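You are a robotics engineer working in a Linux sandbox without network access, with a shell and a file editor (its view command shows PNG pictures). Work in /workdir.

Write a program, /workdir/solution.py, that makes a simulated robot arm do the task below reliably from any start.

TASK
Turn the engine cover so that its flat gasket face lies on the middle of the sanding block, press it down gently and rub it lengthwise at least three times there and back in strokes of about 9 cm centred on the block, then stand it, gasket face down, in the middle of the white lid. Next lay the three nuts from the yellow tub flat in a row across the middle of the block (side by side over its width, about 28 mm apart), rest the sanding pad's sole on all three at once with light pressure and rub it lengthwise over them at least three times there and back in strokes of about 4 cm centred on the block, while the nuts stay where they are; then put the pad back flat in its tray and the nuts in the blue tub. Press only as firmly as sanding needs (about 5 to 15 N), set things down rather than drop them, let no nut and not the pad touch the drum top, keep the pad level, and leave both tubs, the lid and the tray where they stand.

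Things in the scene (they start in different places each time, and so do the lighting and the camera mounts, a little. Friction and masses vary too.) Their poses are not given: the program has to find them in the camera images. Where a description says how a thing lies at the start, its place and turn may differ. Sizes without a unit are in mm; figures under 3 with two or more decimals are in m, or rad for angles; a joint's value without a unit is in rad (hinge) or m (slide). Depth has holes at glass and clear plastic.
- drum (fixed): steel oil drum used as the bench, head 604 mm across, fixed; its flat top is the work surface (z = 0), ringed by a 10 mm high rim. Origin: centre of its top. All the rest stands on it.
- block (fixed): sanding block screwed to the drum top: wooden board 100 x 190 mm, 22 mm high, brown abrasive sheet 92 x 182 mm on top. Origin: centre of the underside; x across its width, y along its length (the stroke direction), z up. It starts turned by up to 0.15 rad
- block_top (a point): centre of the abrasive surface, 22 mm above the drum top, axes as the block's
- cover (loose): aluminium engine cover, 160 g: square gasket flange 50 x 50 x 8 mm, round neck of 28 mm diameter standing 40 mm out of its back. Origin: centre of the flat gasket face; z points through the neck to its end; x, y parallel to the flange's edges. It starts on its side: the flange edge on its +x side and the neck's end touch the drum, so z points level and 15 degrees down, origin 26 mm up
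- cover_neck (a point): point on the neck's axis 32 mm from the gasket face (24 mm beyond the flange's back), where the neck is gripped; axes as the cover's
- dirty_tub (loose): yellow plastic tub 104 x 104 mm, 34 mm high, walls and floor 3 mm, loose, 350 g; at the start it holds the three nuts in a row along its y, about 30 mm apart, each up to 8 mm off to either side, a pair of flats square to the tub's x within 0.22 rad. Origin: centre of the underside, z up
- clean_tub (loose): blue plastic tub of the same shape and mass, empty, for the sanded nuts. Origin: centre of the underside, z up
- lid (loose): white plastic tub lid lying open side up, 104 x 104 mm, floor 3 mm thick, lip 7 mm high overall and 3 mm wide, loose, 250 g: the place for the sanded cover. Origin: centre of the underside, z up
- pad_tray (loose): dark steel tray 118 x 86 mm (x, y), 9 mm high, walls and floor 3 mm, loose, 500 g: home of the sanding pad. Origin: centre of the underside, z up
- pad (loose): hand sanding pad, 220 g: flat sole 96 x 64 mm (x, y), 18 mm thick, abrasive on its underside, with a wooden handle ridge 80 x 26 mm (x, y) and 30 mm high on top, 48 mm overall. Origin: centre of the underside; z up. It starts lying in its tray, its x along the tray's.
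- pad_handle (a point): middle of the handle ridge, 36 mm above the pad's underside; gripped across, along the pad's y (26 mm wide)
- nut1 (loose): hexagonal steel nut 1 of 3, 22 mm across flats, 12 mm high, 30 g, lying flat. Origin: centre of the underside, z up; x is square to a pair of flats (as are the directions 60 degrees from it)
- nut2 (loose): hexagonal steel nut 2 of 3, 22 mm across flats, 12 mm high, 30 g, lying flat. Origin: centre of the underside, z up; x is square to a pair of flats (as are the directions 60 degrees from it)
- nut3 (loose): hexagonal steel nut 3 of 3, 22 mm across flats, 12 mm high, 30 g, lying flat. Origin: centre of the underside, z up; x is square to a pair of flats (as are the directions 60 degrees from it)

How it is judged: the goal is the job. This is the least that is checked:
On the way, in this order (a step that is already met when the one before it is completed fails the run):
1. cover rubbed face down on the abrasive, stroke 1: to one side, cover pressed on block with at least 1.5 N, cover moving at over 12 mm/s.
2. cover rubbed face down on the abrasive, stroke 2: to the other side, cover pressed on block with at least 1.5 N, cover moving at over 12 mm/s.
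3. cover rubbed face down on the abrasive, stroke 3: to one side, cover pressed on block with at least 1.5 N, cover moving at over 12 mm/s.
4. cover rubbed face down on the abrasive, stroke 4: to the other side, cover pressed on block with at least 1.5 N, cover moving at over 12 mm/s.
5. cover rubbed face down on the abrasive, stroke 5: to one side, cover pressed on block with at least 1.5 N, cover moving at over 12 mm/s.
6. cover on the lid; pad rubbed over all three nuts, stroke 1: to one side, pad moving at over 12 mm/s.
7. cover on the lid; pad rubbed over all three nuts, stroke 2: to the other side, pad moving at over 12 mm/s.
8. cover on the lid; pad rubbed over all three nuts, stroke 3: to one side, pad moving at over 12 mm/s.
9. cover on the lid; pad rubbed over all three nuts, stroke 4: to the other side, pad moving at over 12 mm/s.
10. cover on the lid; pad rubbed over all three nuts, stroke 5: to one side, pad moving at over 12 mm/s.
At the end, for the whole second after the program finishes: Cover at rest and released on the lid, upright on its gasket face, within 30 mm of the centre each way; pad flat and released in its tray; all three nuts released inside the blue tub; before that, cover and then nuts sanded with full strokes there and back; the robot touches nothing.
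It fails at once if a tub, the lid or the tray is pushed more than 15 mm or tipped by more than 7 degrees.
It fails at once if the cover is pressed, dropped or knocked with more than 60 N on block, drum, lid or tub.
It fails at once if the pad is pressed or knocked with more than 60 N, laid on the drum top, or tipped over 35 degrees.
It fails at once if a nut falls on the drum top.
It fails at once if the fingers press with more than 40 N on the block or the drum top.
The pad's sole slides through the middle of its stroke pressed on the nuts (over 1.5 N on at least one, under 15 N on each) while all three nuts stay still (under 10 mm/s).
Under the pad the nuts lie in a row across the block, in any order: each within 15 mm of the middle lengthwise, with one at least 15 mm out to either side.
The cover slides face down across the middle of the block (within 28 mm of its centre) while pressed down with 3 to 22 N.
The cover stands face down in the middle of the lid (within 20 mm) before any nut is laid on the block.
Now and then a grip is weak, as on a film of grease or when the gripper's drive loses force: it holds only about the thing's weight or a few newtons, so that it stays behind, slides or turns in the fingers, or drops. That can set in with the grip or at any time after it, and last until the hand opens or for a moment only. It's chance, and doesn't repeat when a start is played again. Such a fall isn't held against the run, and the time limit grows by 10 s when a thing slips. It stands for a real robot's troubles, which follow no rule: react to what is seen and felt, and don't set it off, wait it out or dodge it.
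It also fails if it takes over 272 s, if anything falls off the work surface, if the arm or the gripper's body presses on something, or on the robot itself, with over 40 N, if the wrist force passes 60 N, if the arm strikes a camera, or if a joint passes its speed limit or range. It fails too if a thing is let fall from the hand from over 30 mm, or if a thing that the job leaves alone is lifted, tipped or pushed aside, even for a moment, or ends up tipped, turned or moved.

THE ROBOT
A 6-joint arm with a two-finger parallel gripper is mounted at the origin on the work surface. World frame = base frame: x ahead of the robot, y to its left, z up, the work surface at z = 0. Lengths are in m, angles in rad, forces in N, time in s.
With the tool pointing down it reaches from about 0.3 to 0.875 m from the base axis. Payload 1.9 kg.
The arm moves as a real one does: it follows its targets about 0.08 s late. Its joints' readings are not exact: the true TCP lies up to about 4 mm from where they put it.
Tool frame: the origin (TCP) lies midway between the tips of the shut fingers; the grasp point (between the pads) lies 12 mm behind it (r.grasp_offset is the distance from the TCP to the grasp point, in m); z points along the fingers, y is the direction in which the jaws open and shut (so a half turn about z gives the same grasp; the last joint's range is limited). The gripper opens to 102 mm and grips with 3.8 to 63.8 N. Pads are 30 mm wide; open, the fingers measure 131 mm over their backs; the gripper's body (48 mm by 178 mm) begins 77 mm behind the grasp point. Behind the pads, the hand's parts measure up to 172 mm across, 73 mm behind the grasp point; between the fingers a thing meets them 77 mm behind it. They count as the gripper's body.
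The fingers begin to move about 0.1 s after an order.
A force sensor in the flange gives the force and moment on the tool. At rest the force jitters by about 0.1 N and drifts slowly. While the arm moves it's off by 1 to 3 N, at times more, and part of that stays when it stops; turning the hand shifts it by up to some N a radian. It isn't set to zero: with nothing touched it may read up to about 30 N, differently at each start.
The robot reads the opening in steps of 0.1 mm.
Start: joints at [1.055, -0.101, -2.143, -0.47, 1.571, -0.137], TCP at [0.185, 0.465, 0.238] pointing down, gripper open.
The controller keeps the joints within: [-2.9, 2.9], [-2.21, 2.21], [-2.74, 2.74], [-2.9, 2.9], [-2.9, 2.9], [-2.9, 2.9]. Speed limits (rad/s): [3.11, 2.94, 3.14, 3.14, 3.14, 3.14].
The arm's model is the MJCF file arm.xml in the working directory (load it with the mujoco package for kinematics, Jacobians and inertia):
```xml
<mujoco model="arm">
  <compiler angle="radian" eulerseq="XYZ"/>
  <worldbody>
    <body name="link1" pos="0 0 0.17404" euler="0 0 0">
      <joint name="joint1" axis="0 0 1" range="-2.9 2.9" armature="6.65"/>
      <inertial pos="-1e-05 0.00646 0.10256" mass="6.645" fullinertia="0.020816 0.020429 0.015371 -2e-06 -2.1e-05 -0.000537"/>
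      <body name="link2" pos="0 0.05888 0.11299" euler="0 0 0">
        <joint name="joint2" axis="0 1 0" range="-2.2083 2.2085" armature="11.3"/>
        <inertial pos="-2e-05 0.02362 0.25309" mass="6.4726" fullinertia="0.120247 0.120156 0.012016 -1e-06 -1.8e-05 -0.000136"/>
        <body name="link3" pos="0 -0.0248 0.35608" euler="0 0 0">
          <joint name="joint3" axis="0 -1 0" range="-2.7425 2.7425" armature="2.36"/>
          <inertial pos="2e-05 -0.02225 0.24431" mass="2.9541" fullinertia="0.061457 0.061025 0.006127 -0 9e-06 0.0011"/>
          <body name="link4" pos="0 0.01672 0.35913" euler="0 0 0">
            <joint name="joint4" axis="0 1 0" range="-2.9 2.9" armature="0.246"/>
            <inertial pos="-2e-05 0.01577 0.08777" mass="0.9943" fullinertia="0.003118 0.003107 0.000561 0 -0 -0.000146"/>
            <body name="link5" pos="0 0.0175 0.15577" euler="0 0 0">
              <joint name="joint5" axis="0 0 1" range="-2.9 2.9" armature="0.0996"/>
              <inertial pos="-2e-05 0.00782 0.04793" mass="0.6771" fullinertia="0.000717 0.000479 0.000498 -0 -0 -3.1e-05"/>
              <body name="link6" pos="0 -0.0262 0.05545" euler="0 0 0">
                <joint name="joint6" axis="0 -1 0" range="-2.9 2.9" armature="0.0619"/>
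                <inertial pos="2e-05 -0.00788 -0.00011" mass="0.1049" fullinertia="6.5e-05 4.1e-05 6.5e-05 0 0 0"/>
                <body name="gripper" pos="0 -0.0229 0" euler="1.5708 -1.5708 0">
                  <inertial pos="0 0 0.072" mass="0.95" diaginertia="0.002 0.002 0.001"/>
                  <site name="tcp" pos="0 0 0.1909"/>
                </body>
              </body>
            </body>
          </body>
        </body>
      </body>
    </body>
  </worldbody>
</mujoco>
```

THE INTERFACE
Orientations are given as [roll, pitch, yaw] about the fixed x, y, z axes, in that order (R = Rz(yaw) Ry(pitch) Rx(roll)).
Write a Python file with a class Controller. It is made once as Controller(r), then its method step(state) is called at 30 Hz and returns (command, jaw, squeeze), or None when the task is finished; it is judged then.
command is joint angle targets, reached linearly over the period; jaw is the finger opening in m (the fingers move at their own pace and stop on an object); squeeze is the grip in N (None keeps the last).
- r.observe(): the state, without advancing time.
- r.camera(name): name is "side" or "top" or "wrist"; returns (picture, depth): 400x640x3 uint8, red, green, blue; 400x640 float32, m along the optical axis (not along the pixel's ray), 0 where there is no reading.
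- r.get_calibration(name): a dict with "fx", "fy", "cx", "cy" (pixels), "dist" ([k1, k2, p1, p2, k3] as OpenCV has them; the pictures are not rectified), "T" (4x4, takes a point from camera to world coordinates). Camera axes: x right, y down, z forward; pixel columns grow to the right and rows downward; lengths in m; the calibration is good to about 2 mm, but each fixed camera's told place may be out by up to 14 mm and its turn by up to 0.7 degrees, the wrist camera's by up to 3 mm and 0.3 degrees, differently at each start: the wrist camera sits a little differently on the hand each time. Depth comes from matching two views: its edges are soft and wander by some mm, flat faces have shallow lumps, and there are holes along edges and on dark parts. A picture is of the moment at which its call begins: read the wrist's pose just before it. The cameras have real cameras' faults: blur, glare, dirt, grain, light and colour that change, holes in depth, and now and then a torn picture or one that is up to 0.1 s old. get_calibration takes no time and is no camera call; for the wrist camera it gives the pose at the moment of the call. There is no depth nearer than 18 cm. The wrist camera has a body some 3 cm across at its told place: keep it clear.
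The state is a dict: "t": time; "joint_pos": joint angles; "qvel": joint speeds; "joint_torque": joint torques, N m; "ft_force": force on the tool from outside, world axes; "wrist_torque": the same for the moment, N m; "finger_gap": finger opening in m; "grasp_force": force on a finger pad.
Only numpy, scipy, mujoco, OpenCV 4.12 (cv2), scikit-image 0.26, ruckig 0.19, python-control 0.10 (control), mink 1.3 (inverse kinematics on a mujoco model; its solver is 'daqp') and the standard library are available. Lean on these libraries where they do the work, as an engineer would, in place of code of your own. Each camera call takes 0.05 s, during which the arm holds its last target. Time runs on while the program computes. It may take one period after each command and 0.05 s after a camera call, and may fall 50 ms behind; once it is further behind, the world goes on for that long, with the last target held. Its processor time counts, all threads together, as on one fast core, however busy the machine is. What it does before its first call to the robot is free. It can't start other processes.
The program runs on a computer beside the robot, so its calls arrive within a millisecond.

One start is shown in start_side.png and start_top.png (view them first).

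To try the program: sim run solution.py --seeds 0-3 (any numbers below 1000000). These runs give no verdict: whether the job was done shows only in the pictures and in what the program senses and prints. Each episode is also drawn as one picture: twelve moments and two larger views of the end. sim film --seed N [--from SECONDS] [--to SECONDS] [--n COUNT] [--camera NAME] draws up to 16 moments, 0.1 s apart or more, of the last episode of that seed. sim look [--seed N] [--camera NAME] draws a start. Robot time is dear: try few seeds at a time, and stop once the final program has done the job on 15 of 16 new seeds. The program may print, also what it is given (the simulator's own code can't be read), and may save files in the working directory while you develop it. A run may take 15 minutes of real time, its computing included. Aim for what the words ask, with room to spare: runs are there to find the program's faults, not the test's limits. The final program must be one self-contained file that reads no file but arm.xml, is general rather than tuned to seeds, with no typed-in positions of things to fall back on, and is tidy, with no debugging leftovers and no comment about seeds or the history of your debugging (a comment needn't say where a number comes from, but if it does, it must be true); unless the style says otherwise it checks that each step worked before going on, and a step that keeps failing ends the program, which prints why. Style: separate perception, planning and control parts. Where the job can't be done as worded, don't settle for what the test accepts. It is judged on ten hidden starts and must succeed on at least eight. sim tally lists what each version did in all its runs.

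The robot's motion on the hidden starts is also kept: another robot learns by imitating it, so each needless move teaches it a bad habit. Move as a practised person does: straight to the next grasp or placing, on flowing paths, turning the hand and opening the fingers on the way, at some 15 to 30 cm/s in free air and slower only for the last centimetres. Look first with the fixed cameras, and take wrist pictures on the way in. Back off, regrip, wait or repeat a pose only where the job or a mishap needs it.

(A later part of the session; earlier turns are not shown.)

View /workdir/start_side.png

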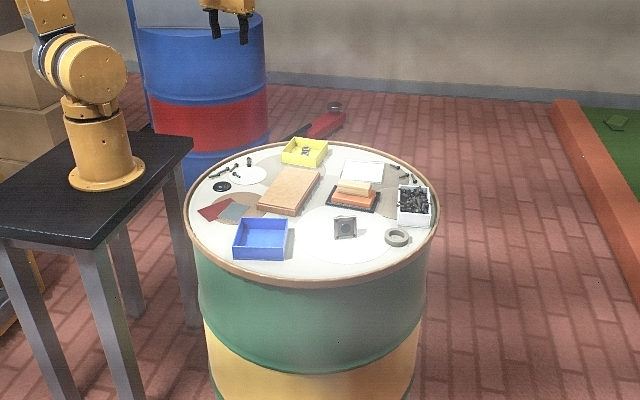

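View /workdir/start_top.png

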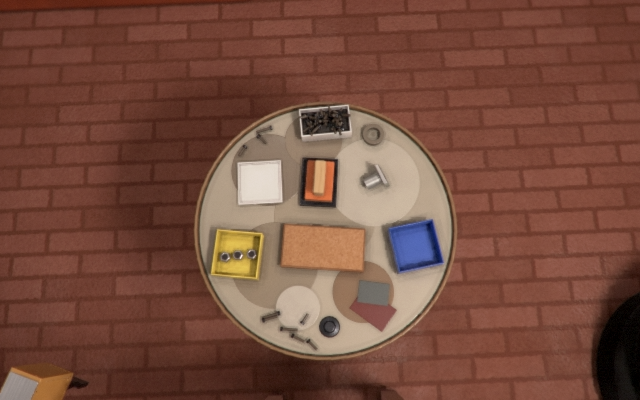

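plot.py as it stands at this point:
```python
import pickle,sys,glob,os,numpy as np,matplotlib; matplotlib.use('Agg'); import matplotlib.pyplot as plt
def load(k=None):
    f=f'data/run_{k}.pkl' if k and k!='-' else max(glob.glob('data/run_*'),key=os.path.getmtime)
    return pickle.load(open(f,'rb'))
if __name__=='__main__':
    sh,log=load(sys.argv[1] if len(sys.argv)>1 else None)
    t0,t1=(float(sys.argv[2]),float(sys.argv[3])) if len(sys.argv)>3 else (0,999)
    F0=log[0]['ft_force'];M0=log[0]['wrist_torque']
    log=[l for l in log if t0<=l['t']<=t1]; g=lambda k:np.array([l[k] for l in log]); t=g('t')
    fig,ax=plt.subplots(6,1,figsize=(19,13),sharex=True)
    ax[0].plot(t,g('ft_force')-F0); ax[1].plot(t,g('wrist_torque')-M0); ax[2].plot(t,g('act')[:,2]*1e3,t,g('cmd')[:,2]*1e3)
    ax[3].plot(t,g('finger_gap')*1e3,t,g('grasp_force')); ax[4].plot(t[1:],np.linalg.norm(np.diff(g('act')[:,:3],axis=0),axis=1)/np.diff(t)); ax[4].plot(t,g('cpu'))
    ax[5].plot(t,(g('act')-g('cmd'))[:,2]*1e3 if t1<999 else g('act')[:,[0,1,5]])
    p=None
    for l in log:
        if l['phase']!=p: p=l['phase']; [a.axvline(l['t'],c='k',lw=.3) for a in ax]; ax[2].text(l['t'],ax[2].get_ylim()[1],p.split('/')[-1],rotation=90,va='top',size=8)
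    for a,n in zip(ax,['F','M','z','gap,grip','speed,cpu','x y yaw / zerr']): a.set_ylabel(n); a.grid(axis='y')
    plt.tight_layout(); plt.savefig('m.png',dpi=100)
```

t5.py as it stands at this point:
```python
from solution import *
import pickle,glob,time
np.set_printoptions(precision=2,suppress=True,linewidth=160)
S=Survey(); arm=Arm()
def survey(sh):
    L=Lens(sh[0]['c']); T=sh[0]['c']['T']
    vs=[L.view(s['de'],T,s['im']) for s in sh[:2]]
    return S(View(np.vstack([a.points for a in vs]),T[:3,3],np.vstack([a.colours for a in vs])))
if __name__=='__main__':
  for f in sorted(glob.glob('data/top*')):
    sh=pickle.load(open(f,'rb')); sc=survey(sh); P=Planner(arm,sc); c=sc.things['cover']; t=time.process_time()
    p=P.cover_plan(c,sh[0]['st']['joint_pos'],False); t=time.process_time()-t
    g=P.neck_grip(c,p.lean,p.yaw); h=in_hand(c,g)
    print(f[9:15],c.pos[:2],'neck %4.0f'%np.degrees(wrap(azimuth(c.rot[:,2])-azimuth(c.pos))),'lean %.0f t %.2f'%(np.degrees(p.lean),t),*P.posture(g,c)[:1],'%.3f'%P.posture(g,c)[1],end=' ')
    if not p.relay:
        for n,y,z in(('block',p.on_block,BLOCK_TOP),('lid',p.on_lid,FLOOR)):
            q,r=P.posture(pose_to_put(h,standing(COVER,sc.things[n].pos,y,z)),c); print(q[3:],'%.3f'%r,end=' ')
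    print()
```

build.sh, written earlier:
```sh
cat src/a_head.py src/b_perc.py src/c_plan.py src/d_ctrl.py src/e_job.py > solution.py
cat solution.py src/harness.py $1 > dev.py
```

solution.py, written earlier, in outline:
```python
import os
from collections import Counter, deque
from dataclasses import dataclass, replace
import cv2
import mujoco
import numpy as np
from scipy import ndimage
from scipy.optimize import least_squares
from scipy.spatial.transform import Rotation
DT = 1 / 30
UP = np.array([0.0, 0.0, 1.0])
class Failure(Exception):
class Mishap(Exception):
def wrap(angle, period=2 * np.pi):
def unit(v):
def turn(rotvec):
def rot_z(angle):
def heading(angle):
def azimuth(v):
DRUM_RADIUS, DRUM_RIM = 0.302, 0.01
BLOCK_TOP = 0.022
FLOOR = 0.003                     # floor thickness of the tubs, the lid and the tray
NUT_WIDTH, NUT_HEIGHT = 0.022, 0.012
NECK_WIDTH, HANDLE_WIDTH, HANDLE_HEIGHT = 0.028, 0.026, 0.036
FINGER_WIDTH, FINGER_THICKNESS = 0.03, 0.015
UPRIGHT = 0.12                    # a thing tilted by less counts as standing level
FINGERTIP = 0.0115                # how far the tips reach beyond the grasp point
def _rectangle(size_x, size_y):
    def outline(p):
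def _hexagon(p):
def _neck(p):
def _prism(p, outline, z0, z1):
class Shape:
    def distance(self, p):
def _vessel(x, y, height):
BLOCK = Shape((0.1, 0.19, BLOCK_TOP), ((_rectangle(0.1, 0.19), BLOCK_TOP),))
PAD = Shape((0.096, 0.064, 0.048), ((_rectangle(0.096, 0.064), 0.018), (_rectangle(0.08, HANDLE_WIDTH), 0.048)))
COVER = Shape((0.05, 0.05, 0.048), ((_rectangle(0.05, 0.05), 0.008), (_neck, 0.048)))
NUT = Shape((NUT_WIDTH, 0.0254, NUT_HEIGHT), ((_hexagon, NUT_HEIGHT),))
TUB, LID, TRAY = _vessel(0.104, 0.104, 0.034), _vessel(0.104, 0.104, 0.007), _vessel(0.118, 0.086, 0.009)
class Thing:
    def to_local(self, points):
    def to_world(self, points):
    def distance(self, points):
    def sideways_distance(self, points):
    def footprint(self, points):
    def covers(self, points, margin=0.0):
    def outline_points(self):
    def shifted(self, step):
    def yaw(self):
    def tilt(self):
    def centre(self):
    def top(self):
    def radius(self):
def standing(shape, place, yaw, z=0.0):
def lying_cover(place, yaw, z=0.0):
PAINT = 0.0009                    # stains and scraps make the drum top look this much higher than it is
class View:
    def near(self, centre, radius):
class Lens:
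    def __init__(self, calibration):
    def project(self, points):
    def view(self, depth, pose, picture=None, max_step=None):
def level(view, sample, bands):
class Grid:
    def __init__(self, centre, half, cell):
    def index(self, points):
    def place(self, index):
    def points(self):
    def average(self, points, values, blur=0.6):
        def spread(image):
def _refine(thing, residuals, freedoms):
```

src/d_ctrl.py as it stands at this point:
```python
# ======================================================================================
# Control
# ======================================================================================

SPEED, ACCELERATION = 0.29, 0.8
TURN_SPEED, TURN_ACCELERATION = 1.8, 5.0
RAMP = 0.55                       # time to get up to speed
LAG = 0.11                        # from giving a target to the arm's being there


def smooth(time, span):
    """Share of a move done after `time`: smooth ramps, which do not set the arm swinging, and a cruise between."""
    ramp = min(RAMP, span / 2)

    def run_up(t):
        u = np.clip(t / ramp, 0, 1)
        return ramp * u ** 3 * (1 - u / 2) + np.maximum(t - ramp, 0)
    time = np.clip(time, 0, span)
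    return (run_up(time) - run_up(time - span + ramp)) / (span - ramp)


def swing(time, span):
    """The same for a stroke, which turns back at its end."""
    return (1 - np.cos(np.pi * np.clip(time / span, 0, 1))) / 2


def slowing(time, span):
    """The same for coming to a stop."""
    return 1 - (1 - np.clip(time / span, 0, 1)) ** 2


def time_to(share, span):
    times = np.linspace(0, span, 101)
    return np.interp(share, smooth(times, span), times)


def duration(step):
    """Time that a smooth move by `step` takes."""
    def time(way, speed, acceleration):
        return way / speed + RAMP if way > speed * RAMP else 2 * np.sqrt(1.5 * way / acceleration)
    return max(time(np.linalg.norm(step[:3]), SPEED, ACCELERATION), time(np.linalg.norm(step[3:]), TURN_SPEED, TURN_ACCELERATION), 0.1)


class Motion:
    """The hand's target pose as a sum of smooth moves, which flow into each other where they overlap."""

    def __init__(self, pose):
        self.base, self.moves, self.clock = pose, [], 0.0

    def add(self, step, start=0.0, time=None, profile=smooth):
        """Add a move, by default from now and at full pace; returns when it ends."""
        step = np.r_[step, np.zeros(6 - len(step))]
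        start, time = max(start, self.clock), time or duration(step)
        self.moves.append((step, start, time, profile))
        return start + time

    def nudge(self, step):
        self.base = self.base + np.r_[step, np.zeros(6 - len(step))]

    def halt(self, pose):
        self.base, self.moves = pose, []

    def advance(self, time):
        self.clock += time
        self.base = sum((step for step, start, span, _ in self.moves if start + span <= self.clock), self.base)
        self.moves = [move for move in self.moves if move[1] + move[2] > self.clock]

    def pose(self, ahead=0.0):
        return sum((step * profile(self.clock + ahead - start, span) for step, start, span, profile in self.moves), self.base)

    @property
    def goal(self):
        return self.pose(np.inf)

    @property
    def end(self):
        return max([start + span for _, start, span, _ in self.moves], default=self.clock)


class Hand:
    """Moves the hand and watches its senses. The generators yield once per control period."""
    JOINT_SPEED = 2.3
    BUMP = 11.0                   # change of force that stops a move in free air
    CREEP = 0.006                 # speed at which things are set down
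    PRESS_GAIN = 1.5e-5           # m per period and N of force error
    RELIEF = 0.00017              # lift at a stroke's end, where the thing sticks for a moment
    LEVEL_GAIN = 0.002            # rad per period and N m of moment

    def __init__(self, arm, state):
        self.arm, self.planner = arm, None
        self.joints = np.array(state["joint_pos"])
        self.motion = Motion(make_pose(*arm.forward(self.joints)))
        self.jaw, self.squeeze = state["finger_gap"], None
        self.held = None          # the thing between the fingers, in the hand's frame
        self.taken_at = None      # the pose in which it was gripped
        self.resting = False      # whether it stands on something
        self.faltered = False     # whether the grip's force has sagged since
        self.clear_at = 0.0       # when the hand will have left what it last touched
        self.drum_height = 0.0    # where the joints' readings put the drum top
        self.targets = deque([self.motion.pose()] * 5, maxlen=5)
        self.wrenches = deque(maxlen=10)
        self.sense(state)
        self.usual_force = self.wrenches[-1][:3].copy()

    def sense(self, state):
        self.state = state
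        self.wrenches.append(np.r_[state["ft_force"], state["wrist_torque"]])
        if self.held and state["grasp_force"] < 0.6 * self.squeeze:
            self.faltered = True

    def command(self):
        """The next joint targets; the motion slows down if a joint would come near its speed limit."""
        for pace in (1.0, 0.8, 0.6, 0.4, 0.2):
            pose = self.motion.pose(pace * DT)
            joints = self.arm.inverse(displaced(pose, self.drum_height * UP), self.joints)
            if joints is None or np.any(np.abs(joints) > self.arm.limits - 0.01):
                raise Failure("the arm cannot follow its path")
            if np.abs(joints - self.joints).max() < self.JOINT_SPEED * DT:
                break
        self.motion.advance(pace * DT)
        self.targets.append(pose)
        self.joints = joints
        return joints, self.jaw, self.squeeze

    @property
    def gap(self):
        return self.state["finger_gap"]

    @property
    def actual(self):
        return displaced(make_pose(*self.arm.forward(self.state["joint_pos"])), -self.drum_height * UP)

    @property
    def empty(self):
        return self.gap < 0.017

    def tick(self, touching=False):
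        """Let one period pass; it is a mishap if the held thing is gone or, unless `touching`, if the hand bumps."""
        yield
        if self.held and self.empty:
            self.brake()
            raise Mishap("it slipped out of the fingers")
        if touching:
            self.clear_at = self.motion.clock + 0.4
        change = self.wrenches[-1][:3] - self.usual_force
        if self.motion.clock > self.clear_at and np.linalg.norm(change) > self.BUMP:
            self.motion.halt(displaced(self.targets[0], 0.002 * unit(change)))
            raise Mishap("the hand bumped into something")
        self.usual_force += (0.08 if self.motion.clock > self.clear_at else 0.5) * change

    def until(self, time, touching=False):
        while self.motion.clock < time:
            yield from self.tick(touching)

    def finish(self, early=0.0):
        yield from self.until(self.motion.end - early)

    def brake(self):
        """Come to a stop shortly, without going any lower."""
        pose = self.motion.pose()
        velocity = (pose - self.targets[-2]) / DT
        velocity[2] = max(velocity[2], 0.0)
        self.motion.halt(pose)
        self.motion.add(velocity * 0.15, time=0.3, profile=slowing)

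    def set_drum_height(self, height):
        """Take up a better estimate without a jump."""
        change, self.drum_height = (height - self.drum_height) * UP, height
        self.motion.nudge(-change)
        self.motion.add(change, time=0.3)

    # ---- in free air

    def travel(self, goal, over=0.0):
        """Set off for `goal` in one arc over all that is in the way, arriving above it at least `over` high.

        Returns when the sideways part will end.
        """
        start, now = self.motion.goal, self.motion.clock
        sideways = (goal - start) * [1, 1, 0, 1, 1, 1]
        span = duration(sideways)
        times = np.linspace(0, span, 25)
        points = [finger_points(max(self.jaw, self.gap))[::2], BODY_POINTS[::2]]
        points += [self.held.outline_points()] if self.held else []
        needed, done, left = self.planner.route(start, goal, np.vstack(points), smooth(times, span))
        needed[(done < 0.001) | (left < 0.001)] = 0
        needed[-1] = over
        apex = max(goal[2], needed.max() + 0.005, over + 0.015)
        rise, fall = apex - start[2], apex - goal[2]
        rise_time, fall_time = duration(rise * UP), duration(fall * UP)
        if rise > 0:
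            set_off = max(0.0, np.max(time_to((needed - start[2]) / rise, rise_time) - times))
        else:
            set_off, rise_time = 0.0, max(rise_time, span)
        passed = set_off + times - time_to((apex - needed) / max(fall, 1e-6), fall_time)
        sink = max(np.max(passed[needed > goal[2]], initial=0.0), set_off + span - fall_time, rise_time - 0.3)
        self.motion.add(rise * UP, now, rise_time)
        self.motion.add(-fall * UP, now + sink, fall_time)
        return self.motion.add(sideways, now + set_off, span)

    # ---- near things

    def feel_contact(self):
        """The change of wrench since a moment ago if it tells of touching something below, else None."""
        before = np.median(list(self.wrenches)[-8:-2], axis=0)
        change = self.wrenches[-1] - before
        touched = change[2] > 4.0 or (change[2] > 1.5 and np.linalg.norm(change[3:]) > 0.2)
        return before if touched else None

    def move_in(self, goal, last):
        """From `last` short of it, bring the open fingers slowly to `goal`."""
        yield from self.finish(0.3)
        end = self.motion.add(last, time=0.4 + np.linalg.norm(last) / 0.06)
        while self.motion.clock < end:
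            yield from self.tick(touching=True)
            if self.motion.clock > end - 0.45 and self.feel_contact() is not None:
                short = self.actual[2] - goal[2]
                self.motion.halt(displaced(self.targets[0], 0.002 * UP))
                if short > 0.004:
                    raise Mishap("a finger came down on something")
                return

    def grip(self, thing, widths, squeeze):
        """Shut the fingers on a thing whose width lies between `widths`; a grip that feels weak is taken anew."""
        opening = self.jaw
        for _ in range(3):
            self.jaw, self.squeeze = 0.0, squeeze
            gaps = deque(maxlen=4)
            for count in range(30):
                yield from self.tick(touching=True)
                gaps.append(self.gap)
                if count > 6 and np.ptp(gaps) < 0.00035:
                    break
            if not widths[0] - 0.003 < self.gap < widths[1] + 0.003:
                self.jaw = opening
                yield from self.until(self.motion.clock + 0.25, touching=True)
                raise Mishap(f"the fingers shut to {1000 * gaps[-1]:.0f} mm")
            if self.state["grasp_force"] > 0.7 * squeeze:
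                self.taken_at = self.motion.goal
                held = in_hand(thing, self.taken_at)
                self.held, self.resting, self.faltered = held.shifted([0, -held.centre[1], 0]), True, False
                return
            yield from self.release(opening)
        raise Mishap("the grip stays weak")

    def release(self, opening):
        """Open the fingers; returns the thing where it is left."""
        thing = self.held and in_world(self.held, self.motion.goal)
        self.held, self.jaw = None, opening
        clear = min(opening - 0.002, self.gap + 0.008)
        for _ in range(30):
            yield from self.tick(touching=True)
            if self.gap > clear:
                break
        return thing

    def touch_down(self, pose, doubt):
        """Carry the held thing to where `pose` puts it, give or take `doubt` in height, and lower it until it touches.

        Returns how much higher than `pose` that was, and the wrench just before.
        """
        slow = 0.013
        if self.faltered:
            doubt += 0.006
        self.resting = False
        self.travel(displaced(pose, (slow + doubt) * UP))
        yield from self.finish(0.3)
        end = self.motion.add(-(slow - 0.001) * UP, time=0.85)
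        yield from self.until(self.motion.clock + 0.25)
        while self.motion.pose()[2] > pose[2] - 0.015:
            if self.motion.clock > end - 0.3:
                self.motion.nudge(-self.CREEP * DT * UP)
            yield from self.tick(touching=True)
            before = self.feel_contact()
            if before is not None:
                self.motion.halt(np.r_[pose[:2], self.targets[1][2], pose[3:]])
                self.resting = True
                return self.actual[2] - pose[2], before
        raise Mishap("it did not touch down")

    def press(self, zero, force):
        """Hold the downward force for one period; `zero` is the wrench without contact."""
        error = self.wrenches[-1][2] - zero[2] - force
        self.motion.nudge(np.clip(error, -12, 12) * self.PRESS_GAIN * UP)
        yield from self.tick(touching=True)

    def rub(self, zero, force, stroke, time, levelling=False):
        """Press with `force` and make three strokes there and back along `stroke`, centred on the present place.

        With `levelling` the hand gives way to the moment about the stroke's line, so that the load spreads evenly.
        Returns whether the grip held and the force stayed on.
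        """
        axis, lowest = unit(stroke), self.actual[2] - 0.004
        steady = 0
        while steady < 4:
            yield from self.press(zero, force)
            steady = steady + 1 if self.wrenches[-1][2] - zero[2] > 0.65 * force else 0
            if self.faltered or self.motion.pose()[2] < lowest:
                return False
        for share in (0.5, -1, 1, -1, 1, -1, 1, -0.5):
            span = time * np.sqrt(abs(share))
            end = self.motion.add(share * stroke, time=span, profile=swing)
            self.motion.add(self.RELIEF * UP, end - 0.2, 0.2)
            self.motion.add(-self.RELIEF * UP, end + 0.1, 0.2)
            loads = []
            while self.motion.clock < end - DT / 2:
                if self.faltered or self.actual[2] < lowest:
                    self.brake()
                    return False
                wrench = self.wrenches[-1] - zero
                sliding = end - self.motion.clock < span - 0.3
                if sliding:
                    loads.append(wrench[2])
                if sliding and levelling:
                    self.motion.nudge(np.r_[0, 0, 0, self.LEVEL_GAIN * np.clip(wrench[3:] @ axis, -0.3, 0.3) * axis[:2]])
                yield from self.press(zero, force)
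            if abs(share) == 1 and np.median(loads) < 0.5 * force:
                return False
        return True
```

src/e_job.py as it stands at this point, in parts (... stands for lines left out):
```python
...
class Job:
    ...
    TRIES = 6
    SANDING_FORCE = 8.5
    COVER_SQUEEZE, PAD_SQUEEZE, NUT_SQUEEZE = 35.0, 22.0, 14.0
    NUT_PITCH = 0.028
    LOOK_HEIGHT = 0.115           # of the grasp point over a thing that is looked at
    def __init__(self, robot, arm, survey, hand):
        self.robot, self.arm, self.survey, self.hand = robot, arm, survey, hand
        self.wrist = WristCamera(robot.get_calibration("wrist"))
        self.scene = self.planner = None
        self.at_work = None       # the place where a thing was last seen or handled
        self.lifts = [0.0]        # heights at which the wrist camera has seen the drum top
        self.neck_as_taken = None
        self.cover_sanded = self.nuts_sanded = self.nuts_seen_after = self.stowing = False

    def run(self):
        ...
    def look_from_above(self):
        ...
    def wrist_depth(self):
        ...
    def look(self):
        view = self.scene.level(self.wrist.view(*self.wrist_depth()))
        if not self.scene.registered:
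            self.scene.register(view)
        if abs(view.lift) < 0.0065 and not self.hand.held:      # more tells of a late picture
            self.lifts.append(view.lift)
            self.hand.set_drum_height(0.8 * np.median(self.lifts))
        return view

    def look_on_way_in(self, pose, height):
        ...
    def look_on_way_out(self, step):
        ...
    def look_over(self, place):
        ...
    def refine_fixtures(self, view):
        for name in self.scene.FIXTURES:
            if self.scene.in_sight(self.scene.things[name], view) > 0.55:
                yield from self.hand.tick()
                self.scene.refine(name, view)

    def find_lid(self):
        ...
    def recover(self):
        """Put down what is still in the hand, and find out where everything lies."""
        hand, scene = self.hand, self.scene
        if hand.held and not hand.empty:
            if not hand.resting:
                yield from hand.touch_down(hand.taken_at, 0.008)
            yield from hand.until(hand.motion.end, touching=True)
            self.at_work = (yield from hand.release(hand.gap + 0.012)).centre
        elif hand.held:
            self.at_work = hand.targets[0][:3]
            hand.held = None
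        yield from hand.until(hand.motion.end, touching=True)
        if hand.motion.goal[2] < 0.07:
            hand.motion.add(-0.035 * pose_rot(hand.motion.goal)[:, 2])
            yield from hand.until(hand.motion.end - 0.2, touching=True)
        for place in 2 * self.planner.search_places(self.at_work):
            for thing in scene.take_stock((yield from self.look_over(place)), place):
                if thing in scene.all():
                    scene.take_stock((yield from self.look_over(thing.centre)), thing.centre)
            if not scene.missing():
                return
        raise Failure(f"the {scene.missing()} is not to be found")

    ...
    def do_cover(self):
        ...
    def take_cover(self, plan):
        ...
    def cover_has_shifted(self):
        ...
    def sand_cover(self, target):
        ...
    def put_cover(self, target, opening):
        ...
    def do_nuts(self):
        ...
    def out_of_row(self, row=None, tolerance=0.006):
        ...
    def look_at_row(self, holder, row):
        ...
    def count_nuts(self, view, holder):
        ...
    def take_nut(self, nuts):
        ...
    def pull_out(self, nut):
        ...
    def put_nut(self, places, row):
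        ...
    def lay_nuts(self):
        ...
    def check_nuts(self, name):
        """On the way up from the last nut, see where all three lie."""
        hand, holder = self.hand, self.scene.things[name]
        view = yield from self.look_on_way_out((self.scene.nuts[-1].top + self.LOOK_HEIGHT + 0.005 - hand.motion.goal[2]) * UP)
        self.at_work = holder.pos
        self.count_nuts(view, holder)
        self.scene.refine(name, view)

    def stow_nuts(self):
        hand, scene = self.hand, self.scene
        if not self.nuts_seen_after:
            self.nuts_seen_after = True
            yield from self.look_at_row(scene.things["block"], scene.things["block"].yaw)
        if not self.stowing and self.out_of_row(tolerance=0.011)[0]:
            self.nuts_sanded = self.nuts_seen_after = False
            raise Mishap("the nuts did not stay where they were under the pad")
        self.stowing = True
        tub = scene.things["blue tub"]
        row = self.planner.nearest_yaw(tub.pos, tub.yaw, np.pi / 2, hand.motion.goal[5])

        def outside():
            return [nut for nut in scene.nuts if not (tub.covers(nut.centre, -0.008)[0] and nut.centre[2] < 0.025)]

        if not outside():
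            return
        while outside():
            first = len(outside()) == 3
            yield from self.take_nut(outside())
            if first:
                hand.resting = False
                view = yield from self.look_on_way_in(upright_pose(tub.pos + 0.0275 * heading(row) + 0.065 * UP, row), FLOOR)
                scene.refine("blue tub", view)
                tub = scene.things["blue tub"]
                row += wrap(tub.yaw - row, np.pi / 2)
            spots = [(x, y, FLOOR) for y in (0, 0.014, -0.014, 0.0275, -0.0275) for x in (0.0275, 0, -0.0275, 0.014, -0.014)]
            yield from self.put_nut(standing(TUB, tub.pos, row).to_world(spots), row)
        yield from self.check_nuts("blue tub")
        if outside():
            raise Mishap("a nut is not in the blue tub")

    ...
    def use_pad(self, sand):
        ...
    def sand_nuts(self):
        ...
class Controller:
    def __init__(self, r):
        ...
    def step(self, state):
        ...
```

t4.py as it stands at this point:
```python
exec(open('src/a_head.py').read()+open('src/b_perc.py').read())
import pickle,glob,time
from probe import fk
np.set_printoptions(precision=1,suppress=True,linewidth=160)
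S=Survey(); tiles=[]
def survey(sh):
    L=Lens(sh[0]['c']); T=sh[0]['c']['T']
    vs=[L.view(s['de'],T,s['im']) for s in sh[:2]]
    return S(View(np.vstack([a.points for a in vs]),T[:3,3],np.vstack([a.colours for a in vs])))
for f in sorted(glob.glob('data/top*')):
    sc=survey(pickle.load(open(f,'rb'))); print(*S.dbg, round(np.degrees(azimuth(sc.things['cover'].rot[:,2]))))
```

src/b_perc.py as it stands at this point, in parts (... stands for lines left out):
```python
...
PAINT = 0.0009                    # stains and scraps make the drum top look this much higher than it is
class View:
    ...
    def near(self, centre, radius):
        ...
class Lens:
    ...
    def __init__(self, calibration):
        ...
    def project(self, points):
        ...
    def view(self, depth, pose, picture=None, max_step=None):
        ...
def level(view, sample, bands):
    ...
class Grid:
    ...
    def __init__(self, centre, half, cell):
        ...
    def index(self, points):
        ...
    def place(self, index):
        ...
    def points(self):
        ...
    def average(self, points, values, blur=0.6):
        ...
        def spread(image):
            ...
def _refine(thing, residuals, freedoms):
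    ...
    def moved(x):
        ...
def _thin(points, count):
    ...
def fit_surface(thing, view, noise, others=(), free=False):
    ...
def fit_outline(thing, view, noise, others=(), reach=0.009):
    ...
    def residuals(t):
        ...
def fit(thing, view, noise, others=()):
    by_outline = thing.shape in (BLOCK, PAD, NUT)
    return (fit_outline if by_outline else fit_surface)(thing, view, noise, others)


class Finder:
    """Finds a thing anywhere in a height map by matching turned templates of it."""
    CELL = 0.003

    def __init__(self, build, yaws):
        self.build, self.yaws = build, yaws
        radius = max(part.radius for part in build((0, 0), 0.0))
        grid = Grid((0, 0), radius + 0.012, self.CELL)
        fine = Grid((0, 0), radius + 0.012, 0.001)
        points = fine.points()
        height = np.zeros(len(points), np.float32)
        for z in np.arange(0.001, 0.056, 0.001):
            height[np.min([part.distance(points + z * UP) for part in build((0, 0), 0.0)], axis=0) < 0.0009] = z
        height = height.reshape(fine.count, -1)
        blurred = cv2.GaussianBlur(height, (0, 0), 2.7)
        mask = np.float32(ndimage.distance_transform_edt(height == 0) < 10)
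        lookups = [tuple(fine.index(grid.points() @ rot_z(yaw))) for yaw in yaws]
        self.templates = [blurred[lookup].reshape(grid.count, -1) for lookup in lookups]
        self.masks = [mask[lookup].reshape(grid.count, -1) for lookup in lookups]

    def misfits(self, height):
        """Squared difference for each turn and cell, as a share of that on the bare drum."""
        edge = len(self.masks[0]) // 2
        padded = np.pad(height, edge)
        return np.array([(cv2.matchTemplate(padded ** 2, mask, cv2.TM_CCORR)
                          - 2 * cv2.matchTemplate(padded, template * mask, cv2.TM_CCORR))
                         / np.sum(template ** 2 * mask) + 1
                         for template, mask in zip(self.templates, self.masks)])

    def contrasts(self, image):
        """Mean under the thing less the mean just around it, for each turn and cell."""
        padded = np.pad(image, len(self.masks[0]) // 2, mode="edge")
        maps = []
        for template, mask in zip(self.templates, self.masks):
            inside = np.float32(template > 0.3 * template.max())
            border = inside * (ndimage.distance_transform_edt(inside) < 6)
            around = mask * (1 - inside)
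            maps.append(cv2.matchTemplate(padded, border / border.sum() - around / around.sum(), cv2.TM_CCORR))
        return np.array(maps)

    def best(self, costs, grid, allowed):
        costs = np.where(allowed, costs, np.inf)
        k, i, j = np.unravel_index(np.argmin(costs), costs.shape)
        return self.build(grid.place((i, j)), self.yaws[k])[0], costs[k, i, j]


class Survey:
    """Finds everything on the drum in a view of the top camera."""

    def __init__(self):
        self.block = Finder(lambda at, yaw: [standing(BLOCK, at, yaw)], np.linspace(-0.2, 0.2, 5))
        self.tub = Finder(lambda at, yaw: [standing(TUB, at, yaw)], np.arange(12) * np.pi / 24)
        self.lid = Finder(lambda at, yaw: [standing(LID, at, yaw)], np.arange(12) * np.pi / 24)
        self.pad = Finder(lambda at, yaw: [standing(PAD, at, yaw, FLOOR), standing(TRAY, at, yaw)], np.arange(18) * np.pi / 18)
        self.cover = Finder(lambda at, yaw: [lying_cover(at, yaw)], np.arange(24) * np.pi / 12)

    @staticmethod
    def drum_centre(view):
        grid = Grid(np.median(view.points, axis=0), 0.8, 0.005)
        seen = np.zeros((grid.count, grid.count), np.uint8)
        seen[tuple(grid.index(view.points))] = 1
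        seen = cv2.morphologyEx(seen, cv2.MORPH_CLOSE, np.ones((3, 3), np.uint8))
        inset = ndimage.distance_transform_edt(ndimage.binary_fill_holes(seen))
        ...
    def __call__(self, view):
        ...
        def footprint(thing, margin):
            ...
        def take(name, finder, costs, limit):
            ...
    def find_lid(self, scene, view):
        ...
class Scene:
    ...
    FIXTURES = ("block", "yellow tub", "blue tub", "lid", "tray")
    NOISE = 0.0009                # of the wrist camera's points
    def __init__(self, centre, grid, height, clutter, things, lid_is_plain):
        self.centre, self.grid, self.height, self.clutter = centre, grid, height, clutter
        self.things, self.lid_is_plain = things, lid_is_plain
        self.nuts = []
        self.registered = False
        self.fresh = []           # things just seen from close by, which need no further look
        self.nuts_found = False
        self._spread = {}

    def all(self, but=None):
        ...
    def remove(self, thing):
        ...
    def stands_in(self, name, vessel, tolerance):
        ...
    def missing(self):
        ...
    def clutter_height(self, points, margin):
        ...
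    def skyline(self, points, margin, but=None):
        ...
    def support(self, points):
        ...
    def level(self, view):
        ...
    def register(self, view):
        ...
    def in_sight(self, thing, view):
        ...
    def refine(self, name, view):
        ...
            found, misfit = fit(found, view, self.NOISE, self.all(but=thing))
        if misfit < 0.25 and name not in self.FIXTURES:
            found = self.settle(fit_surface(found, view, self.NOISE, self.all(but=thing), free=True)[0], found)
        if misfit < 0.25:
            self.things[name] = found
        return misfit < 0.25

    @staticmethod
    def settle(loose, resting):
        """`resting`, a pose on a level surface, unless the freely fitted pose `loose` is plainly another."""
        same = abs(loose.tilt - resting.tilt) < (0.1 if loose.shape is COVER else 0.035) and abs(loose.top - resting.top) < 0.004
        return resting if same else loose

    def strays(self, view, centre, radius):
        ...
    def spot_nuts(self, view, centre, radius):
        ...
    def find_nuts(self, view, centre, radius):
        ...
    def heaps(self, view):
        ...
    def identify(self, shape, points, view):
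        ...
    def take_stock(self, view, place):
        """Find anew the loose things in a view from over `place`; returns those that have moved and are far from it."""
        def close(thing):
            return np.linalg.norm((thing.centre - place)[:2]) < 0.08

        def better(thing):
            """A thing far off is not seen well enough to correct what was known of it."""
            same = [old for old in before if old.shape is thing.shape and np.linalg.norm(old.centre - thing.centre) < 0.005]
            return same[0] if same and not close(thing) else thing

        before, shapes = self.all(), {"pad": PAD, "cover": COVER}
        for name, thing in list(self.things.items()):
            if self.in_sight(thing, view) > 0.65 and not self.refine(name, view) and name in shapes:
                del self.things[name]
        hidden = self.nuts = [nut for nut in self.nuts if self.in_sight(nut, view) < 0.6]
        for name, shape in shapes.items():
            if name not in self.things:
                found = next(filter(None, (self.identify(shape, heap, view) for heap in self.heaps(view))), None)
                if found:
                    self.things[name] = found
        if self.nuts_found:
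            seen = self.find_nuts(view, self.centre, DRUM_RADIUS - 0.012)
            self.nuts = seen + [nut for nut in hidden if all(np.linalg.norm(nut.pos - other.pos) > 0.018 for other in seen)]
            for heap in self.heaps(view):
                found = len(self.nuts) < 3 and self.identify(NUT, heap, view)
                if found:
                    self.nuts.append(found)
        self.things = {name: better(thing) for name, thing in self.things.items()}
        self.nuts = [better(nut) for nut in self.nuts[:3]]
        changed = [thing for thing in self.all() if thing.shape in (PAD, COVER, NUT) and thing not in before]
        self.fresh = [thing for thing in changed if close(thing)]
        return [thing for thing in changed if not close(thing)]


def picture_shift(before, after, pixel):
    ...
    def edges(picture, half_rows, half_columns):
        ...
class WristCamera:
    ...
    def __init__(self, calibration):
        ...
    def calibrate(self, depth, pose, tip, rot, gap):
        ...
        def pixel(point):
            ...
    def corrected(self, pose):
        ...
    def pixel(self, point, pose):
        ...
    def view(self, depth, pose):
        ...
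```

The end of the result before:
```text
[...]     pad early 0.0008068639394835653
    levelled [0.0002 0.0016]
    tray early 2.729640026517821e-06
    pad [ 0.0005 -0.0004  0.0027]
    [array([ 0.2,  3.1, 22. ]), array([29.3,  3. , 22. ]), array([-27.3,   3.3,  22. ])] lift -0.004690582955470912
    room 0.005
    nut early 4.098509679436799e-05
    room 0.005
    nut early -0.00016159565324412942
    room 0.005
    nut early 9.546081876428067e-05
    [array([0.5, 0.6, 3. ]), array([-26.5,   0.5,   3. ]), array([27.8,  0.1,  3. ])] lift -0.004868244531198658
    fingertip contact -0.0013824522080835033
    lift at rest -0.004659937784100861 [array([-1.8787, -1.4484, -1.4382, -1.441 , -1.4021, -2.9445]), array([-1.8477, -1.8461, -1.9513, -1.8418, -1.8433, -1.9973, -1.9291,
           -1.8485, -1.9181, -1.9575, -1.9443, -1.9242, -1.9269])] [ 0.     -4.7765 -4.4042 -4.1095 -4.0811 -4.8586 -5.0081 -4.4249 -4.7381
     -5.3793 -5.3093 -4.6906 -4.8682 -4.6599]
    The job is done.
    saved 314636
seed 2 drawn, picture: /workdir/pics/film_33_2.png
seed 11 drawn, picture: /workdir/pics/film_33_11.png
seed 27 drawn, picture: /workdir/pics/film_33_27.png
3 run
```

```bash
cd /workdir; cat > ev.py <<'E'
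from plot import *
def events(k):
    sh,log=load(k); on=None; F0=0
    for i,l in enumerate(log):
        weak=l['held'] and l['grasp_force']<.8*l['sq']
        if weak and on is None: on=i
        if not weak and on is not None:
            seg=log[on:i]; print('  weak %.2f-%.2f'%(seg[0]['t'],seg[-1]['t']),seg[0]['phase'],'force',[round(s['grasp_force'],1) for s in seg[:8]],'of',seg[0]['sq'],'gap %.1f->%.1f'%(seg[0]['finger_gap']*1e3,seg[-1]['finger_gap']*1e3),'z %.0f'%(seg[0]['act'][2]*1e3)); on=None
if __name__=='__main__':
    for k in sys.argv[1:]: print(k); events(k)
E
python ev.py 326325 326203 314636; cat > t8.py <<'E'
from solution import *
from plot import load
from t5 import survey,arm
import sys
np.set_printoptions(precision=1,suppress=True,linewidth=160)
for k in sys.argv[1:]:
  sh,log=load(k); sc=survey(sh); W=WristCamera(sh[2]['c']); ts=np.array([l['t'] for l in log]); first=True
  print(k)
  for s in sh[2:]:
    st=s['st']; l=log[np.argmin(abs(ts-st['t']))]; p,R=arm.forward(st['joint_pos'])
    if st['grasp_force']<1: W.calibrate(s['de'],s['c']['T'],p+FINGERTIP*R[:,2],R,st['finger_gap'])
    if st['t']<1 or p[2]<.075: continue
    v=sc.level(W.view(s['de'],s['c']['T']))
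    if first: sc.register(v); first=False; ref=dict(sc.things)
    out=''
    for n in sc.FIXTURES:
        vis=sc.in_sight(ref[n],v)
        if vis>.5:
            a,m=fit(ref[n],v,sc.NOISE,sc.all(sc.things[n])); a,m=fit(a,v,sc.NOISE,sc.all(sc.things[n]))
            out+=f" {n[:3]} {(a.pos-ref[n].pos)[:2]*1e3}{np.degrees(a.yaw-ref[n].yaw):.1f} v{vis:.1f} d{np.linalg.norm((a.pos-p)[:2])*100:.0f} m{m:.2f}|"
    ns=sc.find_nuts(v,ref['block'].pos,.07)
    print('%.1f z%.0f y%.1f'%(st['t'],p[2]*1e3,l['act'][5]),out,np.mean([ref['block'].to_local(n.pos)[:2]*1e3 for n in ns],axis=0) if len(ns)==3 else '')
E
python t8.py 326325 314636 326203
```

```text
326325
  weak 31.53-31.70 run/do_nuts/lay_nuts/put_nut/touch_down force [5.9, 2.7, 2.2, 2.1, 2.1, 2.1] of 14.0 gap 21.9->21.8 z 19
326203
  weak 12.00-12.27 run/do_cover/sand_cover/touch_down force [20.2, 12.9, 11.6, 11.3, 11.2, 11.2, 11.2, 10.4] of 35.0 gap 27.6->22.0 z 45
314636
  weak 8.31-8.41 run/do_cover/sand_cover/touch_down force [18.9, 14.9, 14.0, 13.8] of 35.0 gap 27.6->27.7 z 71
  weak 12.78-14.07 run/do_cover/sand_cover/touch_down force [24.0, 18.3, 17.2, 16.9, 16.8, 16.8, 16.8, 16.8] of 35.0 gap 27.5->27.6 z 56
  weak 32.14-32.34 run/do_nuts/lay_nuts/put_nut/touch_down force [4.6, 2.8, 2.5, 2.4, 2.4, 2.4, 2.4] of 14.0 gap 21.9->21.8 z 19
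326325
3.9 z133 y0.2  blo [ 3.8 -1.3]0.3 v0.9 d33 m0.01| lid [0.4 3.7]-1.6 v1.0 d13 m0.01| 
20.4 z127 y1.4  yel [0.9 1.3]-0.2 v1.0 d3 m0.05| lid [2.2 2.3]-1.9 v0.6 d21 m0.37| 
33.4 z166 y0.9  blo [2.8 1. ]-1.9 v0.6 d24 m0.03| yel [0.7 1.3]0.6 v1.0 d5 m0.04| 
38.7 z143 y-0.1  blo [-0.3  2.6]0.1 v1.0 d2 m0.01| yel [-0.4  2.4]-0.0 v1.0 d22 m0.01| blu [-0.8  0.5]-1.6 v1.0 d20 m0.01| [ 3.8 -0.4]
40.2 z138 y-0.7  blo [1.8 5.3]0.1 v0.6 d21 m0.00| lid [0.6 3.7]-1.7 v0.9 d21 m0.43| tra [3.2 1.7]-0.6 v0.5 d0 m0.01| 
53.0 z129 y-0.7  blo [2.2 6.8]0.5 v0.6 d21 m0.01| lid [0.6 3.7]-1.4 v0.9 d21 m0.46| 
54.5 z143 y-0.1  blo [-0.5  2.4]-0.0 v1.0 d3 m0.01| yel [-0.5  2.5]-0.3 v0.9 d23 m0.02| blu [-0.7  1.5]0.3 v1.0 d20 m0.02| [ 3.7 -0.4]
57.2 z115 y-0.2  blo [-0.8  3.7]-0.7 v0.8 d20 m0.01| lid [0.3 5. ]-1.0 v0.7 d32 m0.49| tra [2.9 0.8]-0.1 v0.5 d14 m0.00| 
68.9 z123 y-0.2  blo [-0.   2.7]-0.5 v1.0 d19 m0.03| blu [-1.5  1.5]0.2 v1.0 d3 m0.04| 
72.8 z141 y0.0  blo [-0.4  2.3]-0.0 v1.0 d0 m0.01| yel [-0.4  2.3]-0.0 v0.9 d22 m0.04| blu [-0.8  1.6]-0.1 v1.0 d19 m0.04| 
314636
3.4 z170 y1.2  blo [-1.3 -1.8]-0.5 v0.7 d12 m0.01| yel [0.7 0. ]-1.6 v0.8 d24 m0.07| lid [-1.2 -0.4]3.8 v1.0 d8 m0.00| 
5.0 z128 y1.3  yel [ 0.1 -0.2]-0.8 v0.9 d22 m0.04| lid [-2.5 -0.7]1.7 v1.0 d18 m0.01| 
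10.8 z167 y1.2  blo [ 0.3 -0.5]0.2 v1.0 d7 m0.02| lid [-1.4  0.1]4.0 v0.7 d21 m0.03| 
15.6 z165 y1.2  blo [-0.4 -1.2]0.5 v1.0 d7 m0.02| lid [-1.  -0.4]3.6 v0.7 d21 m0.01| 
29.3 z126 y1.1  yel [-0.3 -0.9]-1.3 v1.0 d21 m0.03| lid [-1.6 -0.5]3.4 v1.0 d0 m0.43| 
30.8 z125 y2.6  blo [ 1.7 -0.3]0.4 v0.8 d19 m0.01| yel [ 1. -1.]-1.0 v1.0 d3 m0.05| 
34.4 z166 y1.5  blo [-0.3 -1.7]0.0 v0.6 d12 m0.03| yel [ 0.4 -0.7]-1.2 v1.0 d9 m0.06| 
49.7 z143 y-0.1  blo [-1.6  1.8]0.0 v1.0 d2 m0.01| yel [-0.5  0.5]-1.1 v1.0 d20 m0.03| blu [0.5 2.7]-0.2 v1.0 d19 m0.03| [ 1.2 -0.2]
51.4 z139 y0.7  blo [-0.4 -3. ]0.1 v0.8 d26 m0.02| lid [-1.7  0.7]3.7 v1.0 d21 m0.40| tra [-1.6 -0.6]-0.2 v0.6 d0 m0.12| [ 3.9 -1.4]
64.4 z128 y0.7  blo [ 0.4 -1.1]-0.1 v0.8 d26 m0.01| lid [-1.3  0.5]3.8 v0.9 d21 m0.38| tra [-1.7 -0.6]-0.5 v0.5 d0 m0.16| [ 3.9 -1.4]
66.1 z140 y-0.1  blo [-1.9  1.3]-0.1 v1.0 d3 m0.01| yel [-0.5  0.4]-0.9 v1.0 d20 m0.01| blu [-1.6  4.5]-2.5 v1.0 d19 m0.02| [ 1.3 -0.1]
68.9 z111 y0.0  blo [-0.5  1.1]0.0 v0.9 d19 m0.01| lid [-1.9  0.9]3.6 v0.9 d25 m0.44| 
80.2 z122 y0.0  blo [-0.3  1.4]-0.3 v1.0 d19 m0.01| blu [-1.1  2.6]-0.3 v1.0 d3 m0.03| lid [-1.4  0.7]4.3 v0.6 d28 m0.44| 
84.0 z141 y-0.0  blo [-1.5  0.7]-0.4 v1.0 d0 m0.01| yel [-0.6  0.2]-1.0 v1.0 d20 m0.02| blu [1.4 2.5]-0.3 v1.0 d19 m0.07| lid [-1.5  1. ]3.6 v0.6 d16 m0.39| 
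326203
3.5 z129 y-0.2  lid [ 1.1 -0.5]-3.0 v1.0 d12 m0.00| tra [0.9 0.5]-0.6 v0.5 d28 m0.03| 
10.3 z154 y1.8  blo [ 0.6 -2.8]-0.3 v0.9 d4 m0.02| yel [-0.2 -1. ]0.3 v0.8 d21 m0.03| lid [ 1.  -2.2]-3.1 v1.0 d18 m0.00| 
13.8 z167 y1.3  blo [-0.9 -0.4]-0.6 v1.0 d6 m0.03| lid [ 1.  -1.3]-3.0 v1.0 d19 m0.02| 
28.9 z89 y1.8  blo [0.9 1.9]-1.0 v1.0 d21 m0.02| blu [ 0.3 -1.4]0.5 v0.8 d32 m0.01| lid [ 2.  -1.7]-1.9 v0.8 d7 m0.83| tra [0.9 1.1]-0.1 v0.5 d23 m0.03| 
30.8 z123 y-0.0  blo [0.5 0.4]-0.8 v1.0 d18 m0.01| yel [-0.2  1.1]0.0 v1.0 d3 m0.03| blu [ 0.1 -0.7]0.6 v0.5 d36 m0.00| 
44.8 z144 y-0.1  blo [-0.2  1.1]-0.2 v1.0 d3 m0.01| yel [-0.2  1.3]0.3 v1.0 d18 m0.02| blu [-0.3  0.4]0.5 v1.0 d18 m0.00| [0.7 1.6]
46.3 z138 y0.0  lid [ 0.7 -0.6]-3.7 v1.0 d16 m0.38| tra [0.4 0.4]-0.2 v0.6 d0 m0.00| 
59.1 z129 y0.0  lid [ 0.8 -0.8]-3.0 v0.9 d16 m0.41| tra [0.3 0.5]-0.1 v0.5 d0 m0.00| 
60.7 z143 y-0.0  blo [0.6 1.1]-0.3 v1.0 d3 m0.01| yel [-0.2  1.5]0.1 v1.0 d18 m0.01| blu [-0.1  0.3]0.6 v1.0 d18 m0.03| [0.8 1.5]
63.3 z111 y-0.2  blo [0.1 1.4]-0.4 v1.0 d18 m0.02| lid [1.2 0.1]-2.5 v0.6 d24 m0.42| 
74.8 z123 y-0.2  blo [0.8 1.2]-0.7 v1.0 d19 m0.03| blu [0.  0.5]0.7 v1.0 d3 m0.03| 
78.8 z141 y0.0  blo [0.2 1.2]-0.8 v1.0 d0 m0.01| yel [-0.1  1.3]0.0 v1.0 d18 m0.00| blu [-0.2  0.3]0.6 v1.0 d18 m0.06| lid [ 1.2 -0.9]-3.5 v0.6 d17 m0.34|
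```

```bash
cd /workdir; python - <<'E'
def rep(s,a,b):
    assert a in s,a
    return s.replace(a,b)
s=open('src/d_ctrl.py').read()
s=rep(s,'''    @property
    def empty(self):
        return self.gap < 0.017

''','')
s=rep(s,"if self.held and self.empty:","if self.held and self.gap < self.held_gap - 0.006:\n            self.held_gap = 0.0")
s=rep(s,"        self.taken_at = None ","        self.held_gap = 0.0       # the fingers' opening on it\n        self.taken_at = None ")
s=rep(s,"                self.taken_at = self.motion.goal\n","                self.taken_at, self.held_gap = self.motion.goal, self.gap\n")
s=rep(s,'''        self.resting = False
        self.travel(displaced(pose, (slow + doubt) * UP))
        yield from self.finish(0.3)
        end = self.motion.add(-(slow - 0.001) * UP, time=0.85)
''','''        trusted, self.resting = not self.faltered, False
        self.travel(displaced(pose, (slow + doubt) * UP))
        near = self.motion.end - 0.3
        while self.motion.clock < near:
            yield from self.tick()
            if trusted and self.faltered and np.linalg.norm((self.motion.pose() - self.taken_at)[:2]) < 0.004:
                self.brake()
                raise Mishap("the grip went weak on lifting")
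        end = self.motion.add(-(slow + 0.006 * (trusted and self.faltered) * -1 - 0.001) * UP, time=0.85)
''')
s=rep(s,"        end = self.motion.add(-(slow + 0.006 * (trusted and self.faltered) * -1 - 0.001) * UP, time=0.85)\n","        sagged = 0.006 * self.faltered      # it may hang lower now\n        end = self.motion.add(-(slow - sagged - 0.001) * UP, time=0.85)\n")
s=rep(s,'''        if self.faltered:
            doubt += 0.006
''','')
s=rep(s,'''        raise Mishap("it did not touch down")''','''        self.resting = True
        raise Mishap("it gave way in the fingers as it was set down")''')
open('src/d_ctrl.py','w').write(s)

s=open('src/e_job.py').read()
a=s.index('        if hand.held and not hand.empty'); b=s.index('        if hand.motion.goal[2] < 0.07')
s=s[:a]+'''        if hand.held:
            self.at_work = hand.actual[:3]
        yield from hand.until(max(hand.motion.end, hand.motion.clock + 0.2), touching=True)
        if hand.held and hand.gap > 0.004:
            if not hand.resting:
                yield from hand.touch_down(hand.taken_at, 0.004 if hand.held_gap else 0.03)
            self.at_work = (yield from hand.release(hand.gap + 0.011)).centre
        hand.held = None
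'''+s[b:]
s=rep(s,'''            self.hand.set_drum_height(0.8 * np.median(self.lifts))''','''            self.hand.set_drum_height(np.median(self.lifts) / 2)      # camera and joints err about alike''')
s=rep(s,"self.lifts = [0.0]       ","self.lifts = []          ")
s=rep(s,'''        for name in self.scene.FIXTURES:
            if self.scene.in_sight(self.scene.things[name], view) > 0.55:
                yield from self.hand.tick()
                self.scene.refine(name, view)
''','''        for name in self.scene.FIXTURES:
            yield from self.hand.tick()
            self.scene.improve(name, view)
''')
a=s.index('            first = len(outside())'); b=s.index('            spots = ')
s=s[:a]+'            yield from self.take_nut(outside())\n'+s[b:]
s=rep(s,"        self.scene.refine(name, view)\n","        self.scene.improve(name, view)\n")
open('src/e_job.py','w').write(s)

s=open('src/b_perc.py').read()
s=rep(s,'''    @staticmethod
    def settle''','''    def improve(self, name, view):
        """Update a fixture if the view shows it well, and from no farther off than before."""
        thing = self.things[name]
        away = np.linalg.norm((thing.pos - view.eye)[:2])
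        if away < self.seen_from.get(name, 0.3) + 0.02 and self.in_sight(thing, view) > (0.55 if away < 0.1 else 0.85):
            if self.refine(name, view):
                self.seen_from[name] = away

    @staticmethod
    def settle''')
s=rep(s,"        self.nuts_found = False\n","        self.nuts_found = False\n        self.seen_from = {}       # from how far aside each fixture was last seen\n")
s=rep(s,'''        for name, thing in list(self.things.items()):
            if self.in_sight(thing, view) > 0.65 and not self.refine(name, view) and name in shapes:
                del self.things[name]
''','''        for name, thing in list(self.things.items()):
            if name in self.FIXTURES:
                self.improve(name, view)
            elif self.in_sight(thing, view) > 0.65 and not self.refine(name, view):
                del self.things[name]
''')
s=rep(s,"        self.things = {name: better(thing) for name, thing in self.things.items()}\n","        self.things.update({name: better(self.things[name]) for name in shapes if name in self.things})\n")
open('src/b_perc.py','w').write(s)
E
cat > h_fault.py <<'E'
# FAULTS: (phase substring, occurrence, condition, kind)
_seen = {}; _st = dict(last=None, until=-1, kind=None, done=set())
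def HOOK(s, st, ph, dt, out):
    if ph != _st['last']: _seen[ph] = _seen.get(ph, 0) + 1; _st['last'] = ph
    h = s.hand
    for i, (name, occ, when, kind, dur) in enumerate(FAULTS):
        if i in _st['done'] or not ph.endswith(name) or _seen[ph] < occ or not h.held: continue
        if when(np.linalg.norm((h.actual - h.taken_at)[:2]), dt):
            _st['done'].add(i); _st.update(until=st['t'] + dur, kind=kind); print(f"   INJECT {kind} {st['t']:.1f} {ph}")
    if st['t'] < _st['until'] and h.held:
        if _st['kind'] == 'open': return out[0], h.held_gap + 0.004 if h.held_gap else 0.03, out[2]
        return out[0], out[1], 3.8
    return out
E
cat > f1.py <<'E'
FAULTS = [('sand_cover/touch_down', 1, lambda d, t: d > 0.07, 'open', 0.25),
          ('lay_nuts/put_nut/touch_down', 2, lambda d, t: d > 0.045, 'open', 0.15),
          ('sand_nuts/touch_down', 1, lambda d, t: d > 0.07, 'open', 0.25),
          ('stow_nuts/put_nut/touch_down', 2, lambda d, t: d > 0.09, 'open', 0.15)]
E
sh build.sh "h_fault.py f1.py"; sim run dev.py --seeds 4,5 | grep -v "room\|match\|neck \|nut early"
```

```text
seed 4: ran (92.38 s, 0.9 s of it while the program computed)
  peaks (forces smoothed over 0.04 s; joint_speed as a share of its limit): {'wrist_N': 18.08, 'joint_speed': 0.72}
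  printed:
       INJECT open 5.8 do_cover/sand_cover/touch_down
    6.2 s, sanding the cover: it slipped out of the fingers
    11.1 s, sanding the cover: it slipped out of the fingers
    14.8 s, sanding the cover: the grip went weak on lifting
    15.5 s, sanding the cover: it slipped out of the fingers
    cover early 0.0005549392235213793
    put early -0.00020047092002963007
    on lid True True [-0.0013  0.      0.003 ] -0.004857580735050869
    [array([ 0.5, -4.4,  3. ]), array([ 1. , 24.6,  3. ]), array([  4.4, -34.7,   3. ])] lift -0.0046516379342464225
       INJECT open 44.0 do_nuts/lay_nuts/put_nut/touch_down
    44.4 s, sanding the nuts: it slipped out of the fingers
    [array([-0.3,  1.7, 22. ]), array([28.8,  1.9, 22. ]), array([-26.7,   2.1,  22. ])] lift -0.0048513617830914495
       INJECT open 60.0 do_nuts/use_pad/sand_nuts/touch_down
    60.4 s, sanding the nuts: it slipped out of the fingers
    pad early 0.0008813788170117798
    levelled [-0.0012 -0.0086]
    tray early 0.00026550495877727953
    pad [-0.0005  0.0013  0.0029]
    [array([-0.9,  1.1, 22. ]), array([28.5,  2.4, 22. ]), array([-27.2,   0.9,  22. ])] lift -0.004875037477743557
       INJECT open 83.1 stow_nuts/put_nut/touch_down
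    83.5 s, putting the nuts away: it slipped out of the fingers
    [array([-11.3,  28.2,   3. ]), array([ -4.3, -26.1,   3. ]), array([28.9,  1.2,  3. ])] lift -0.004948193611022086
    The job is done.
    saved 310579
seed 5: ran (11.84 s, 0.34 s of it while the program computed)
  peaks (forces smoothed over 0.04 s; joint_speed as a share of its limit): {'wrist_N': 2.41, 'joint_speed': 0.57}
  printed:
       INJECT open 5.2 do_cover/sand_cover/touch_down
    5.6 s, sanding the cover: it slipped out of the fingers
    7.5 s, sanding the cover: the cover lies where the hand cannot take it
    8.3 s, sanding the cover: the cover lies where the hand cannot take it
    9.1 s, sanding the cover: the cover lies where the hand cannot take it
    9.8 s, sanding the cover: the cover lies where the hand cannot take it
    10.5 s, sanding the cover: the cover lies where the hand cannot take it
    Stopped: sanding the cover went wrong 6 times.
    saved 321990
seed 4 drawn, picture: /workdir/pics/film_35_4.png
seed 5 drawn, picture: /workdir/pics/film_35_5.png
2 run
```

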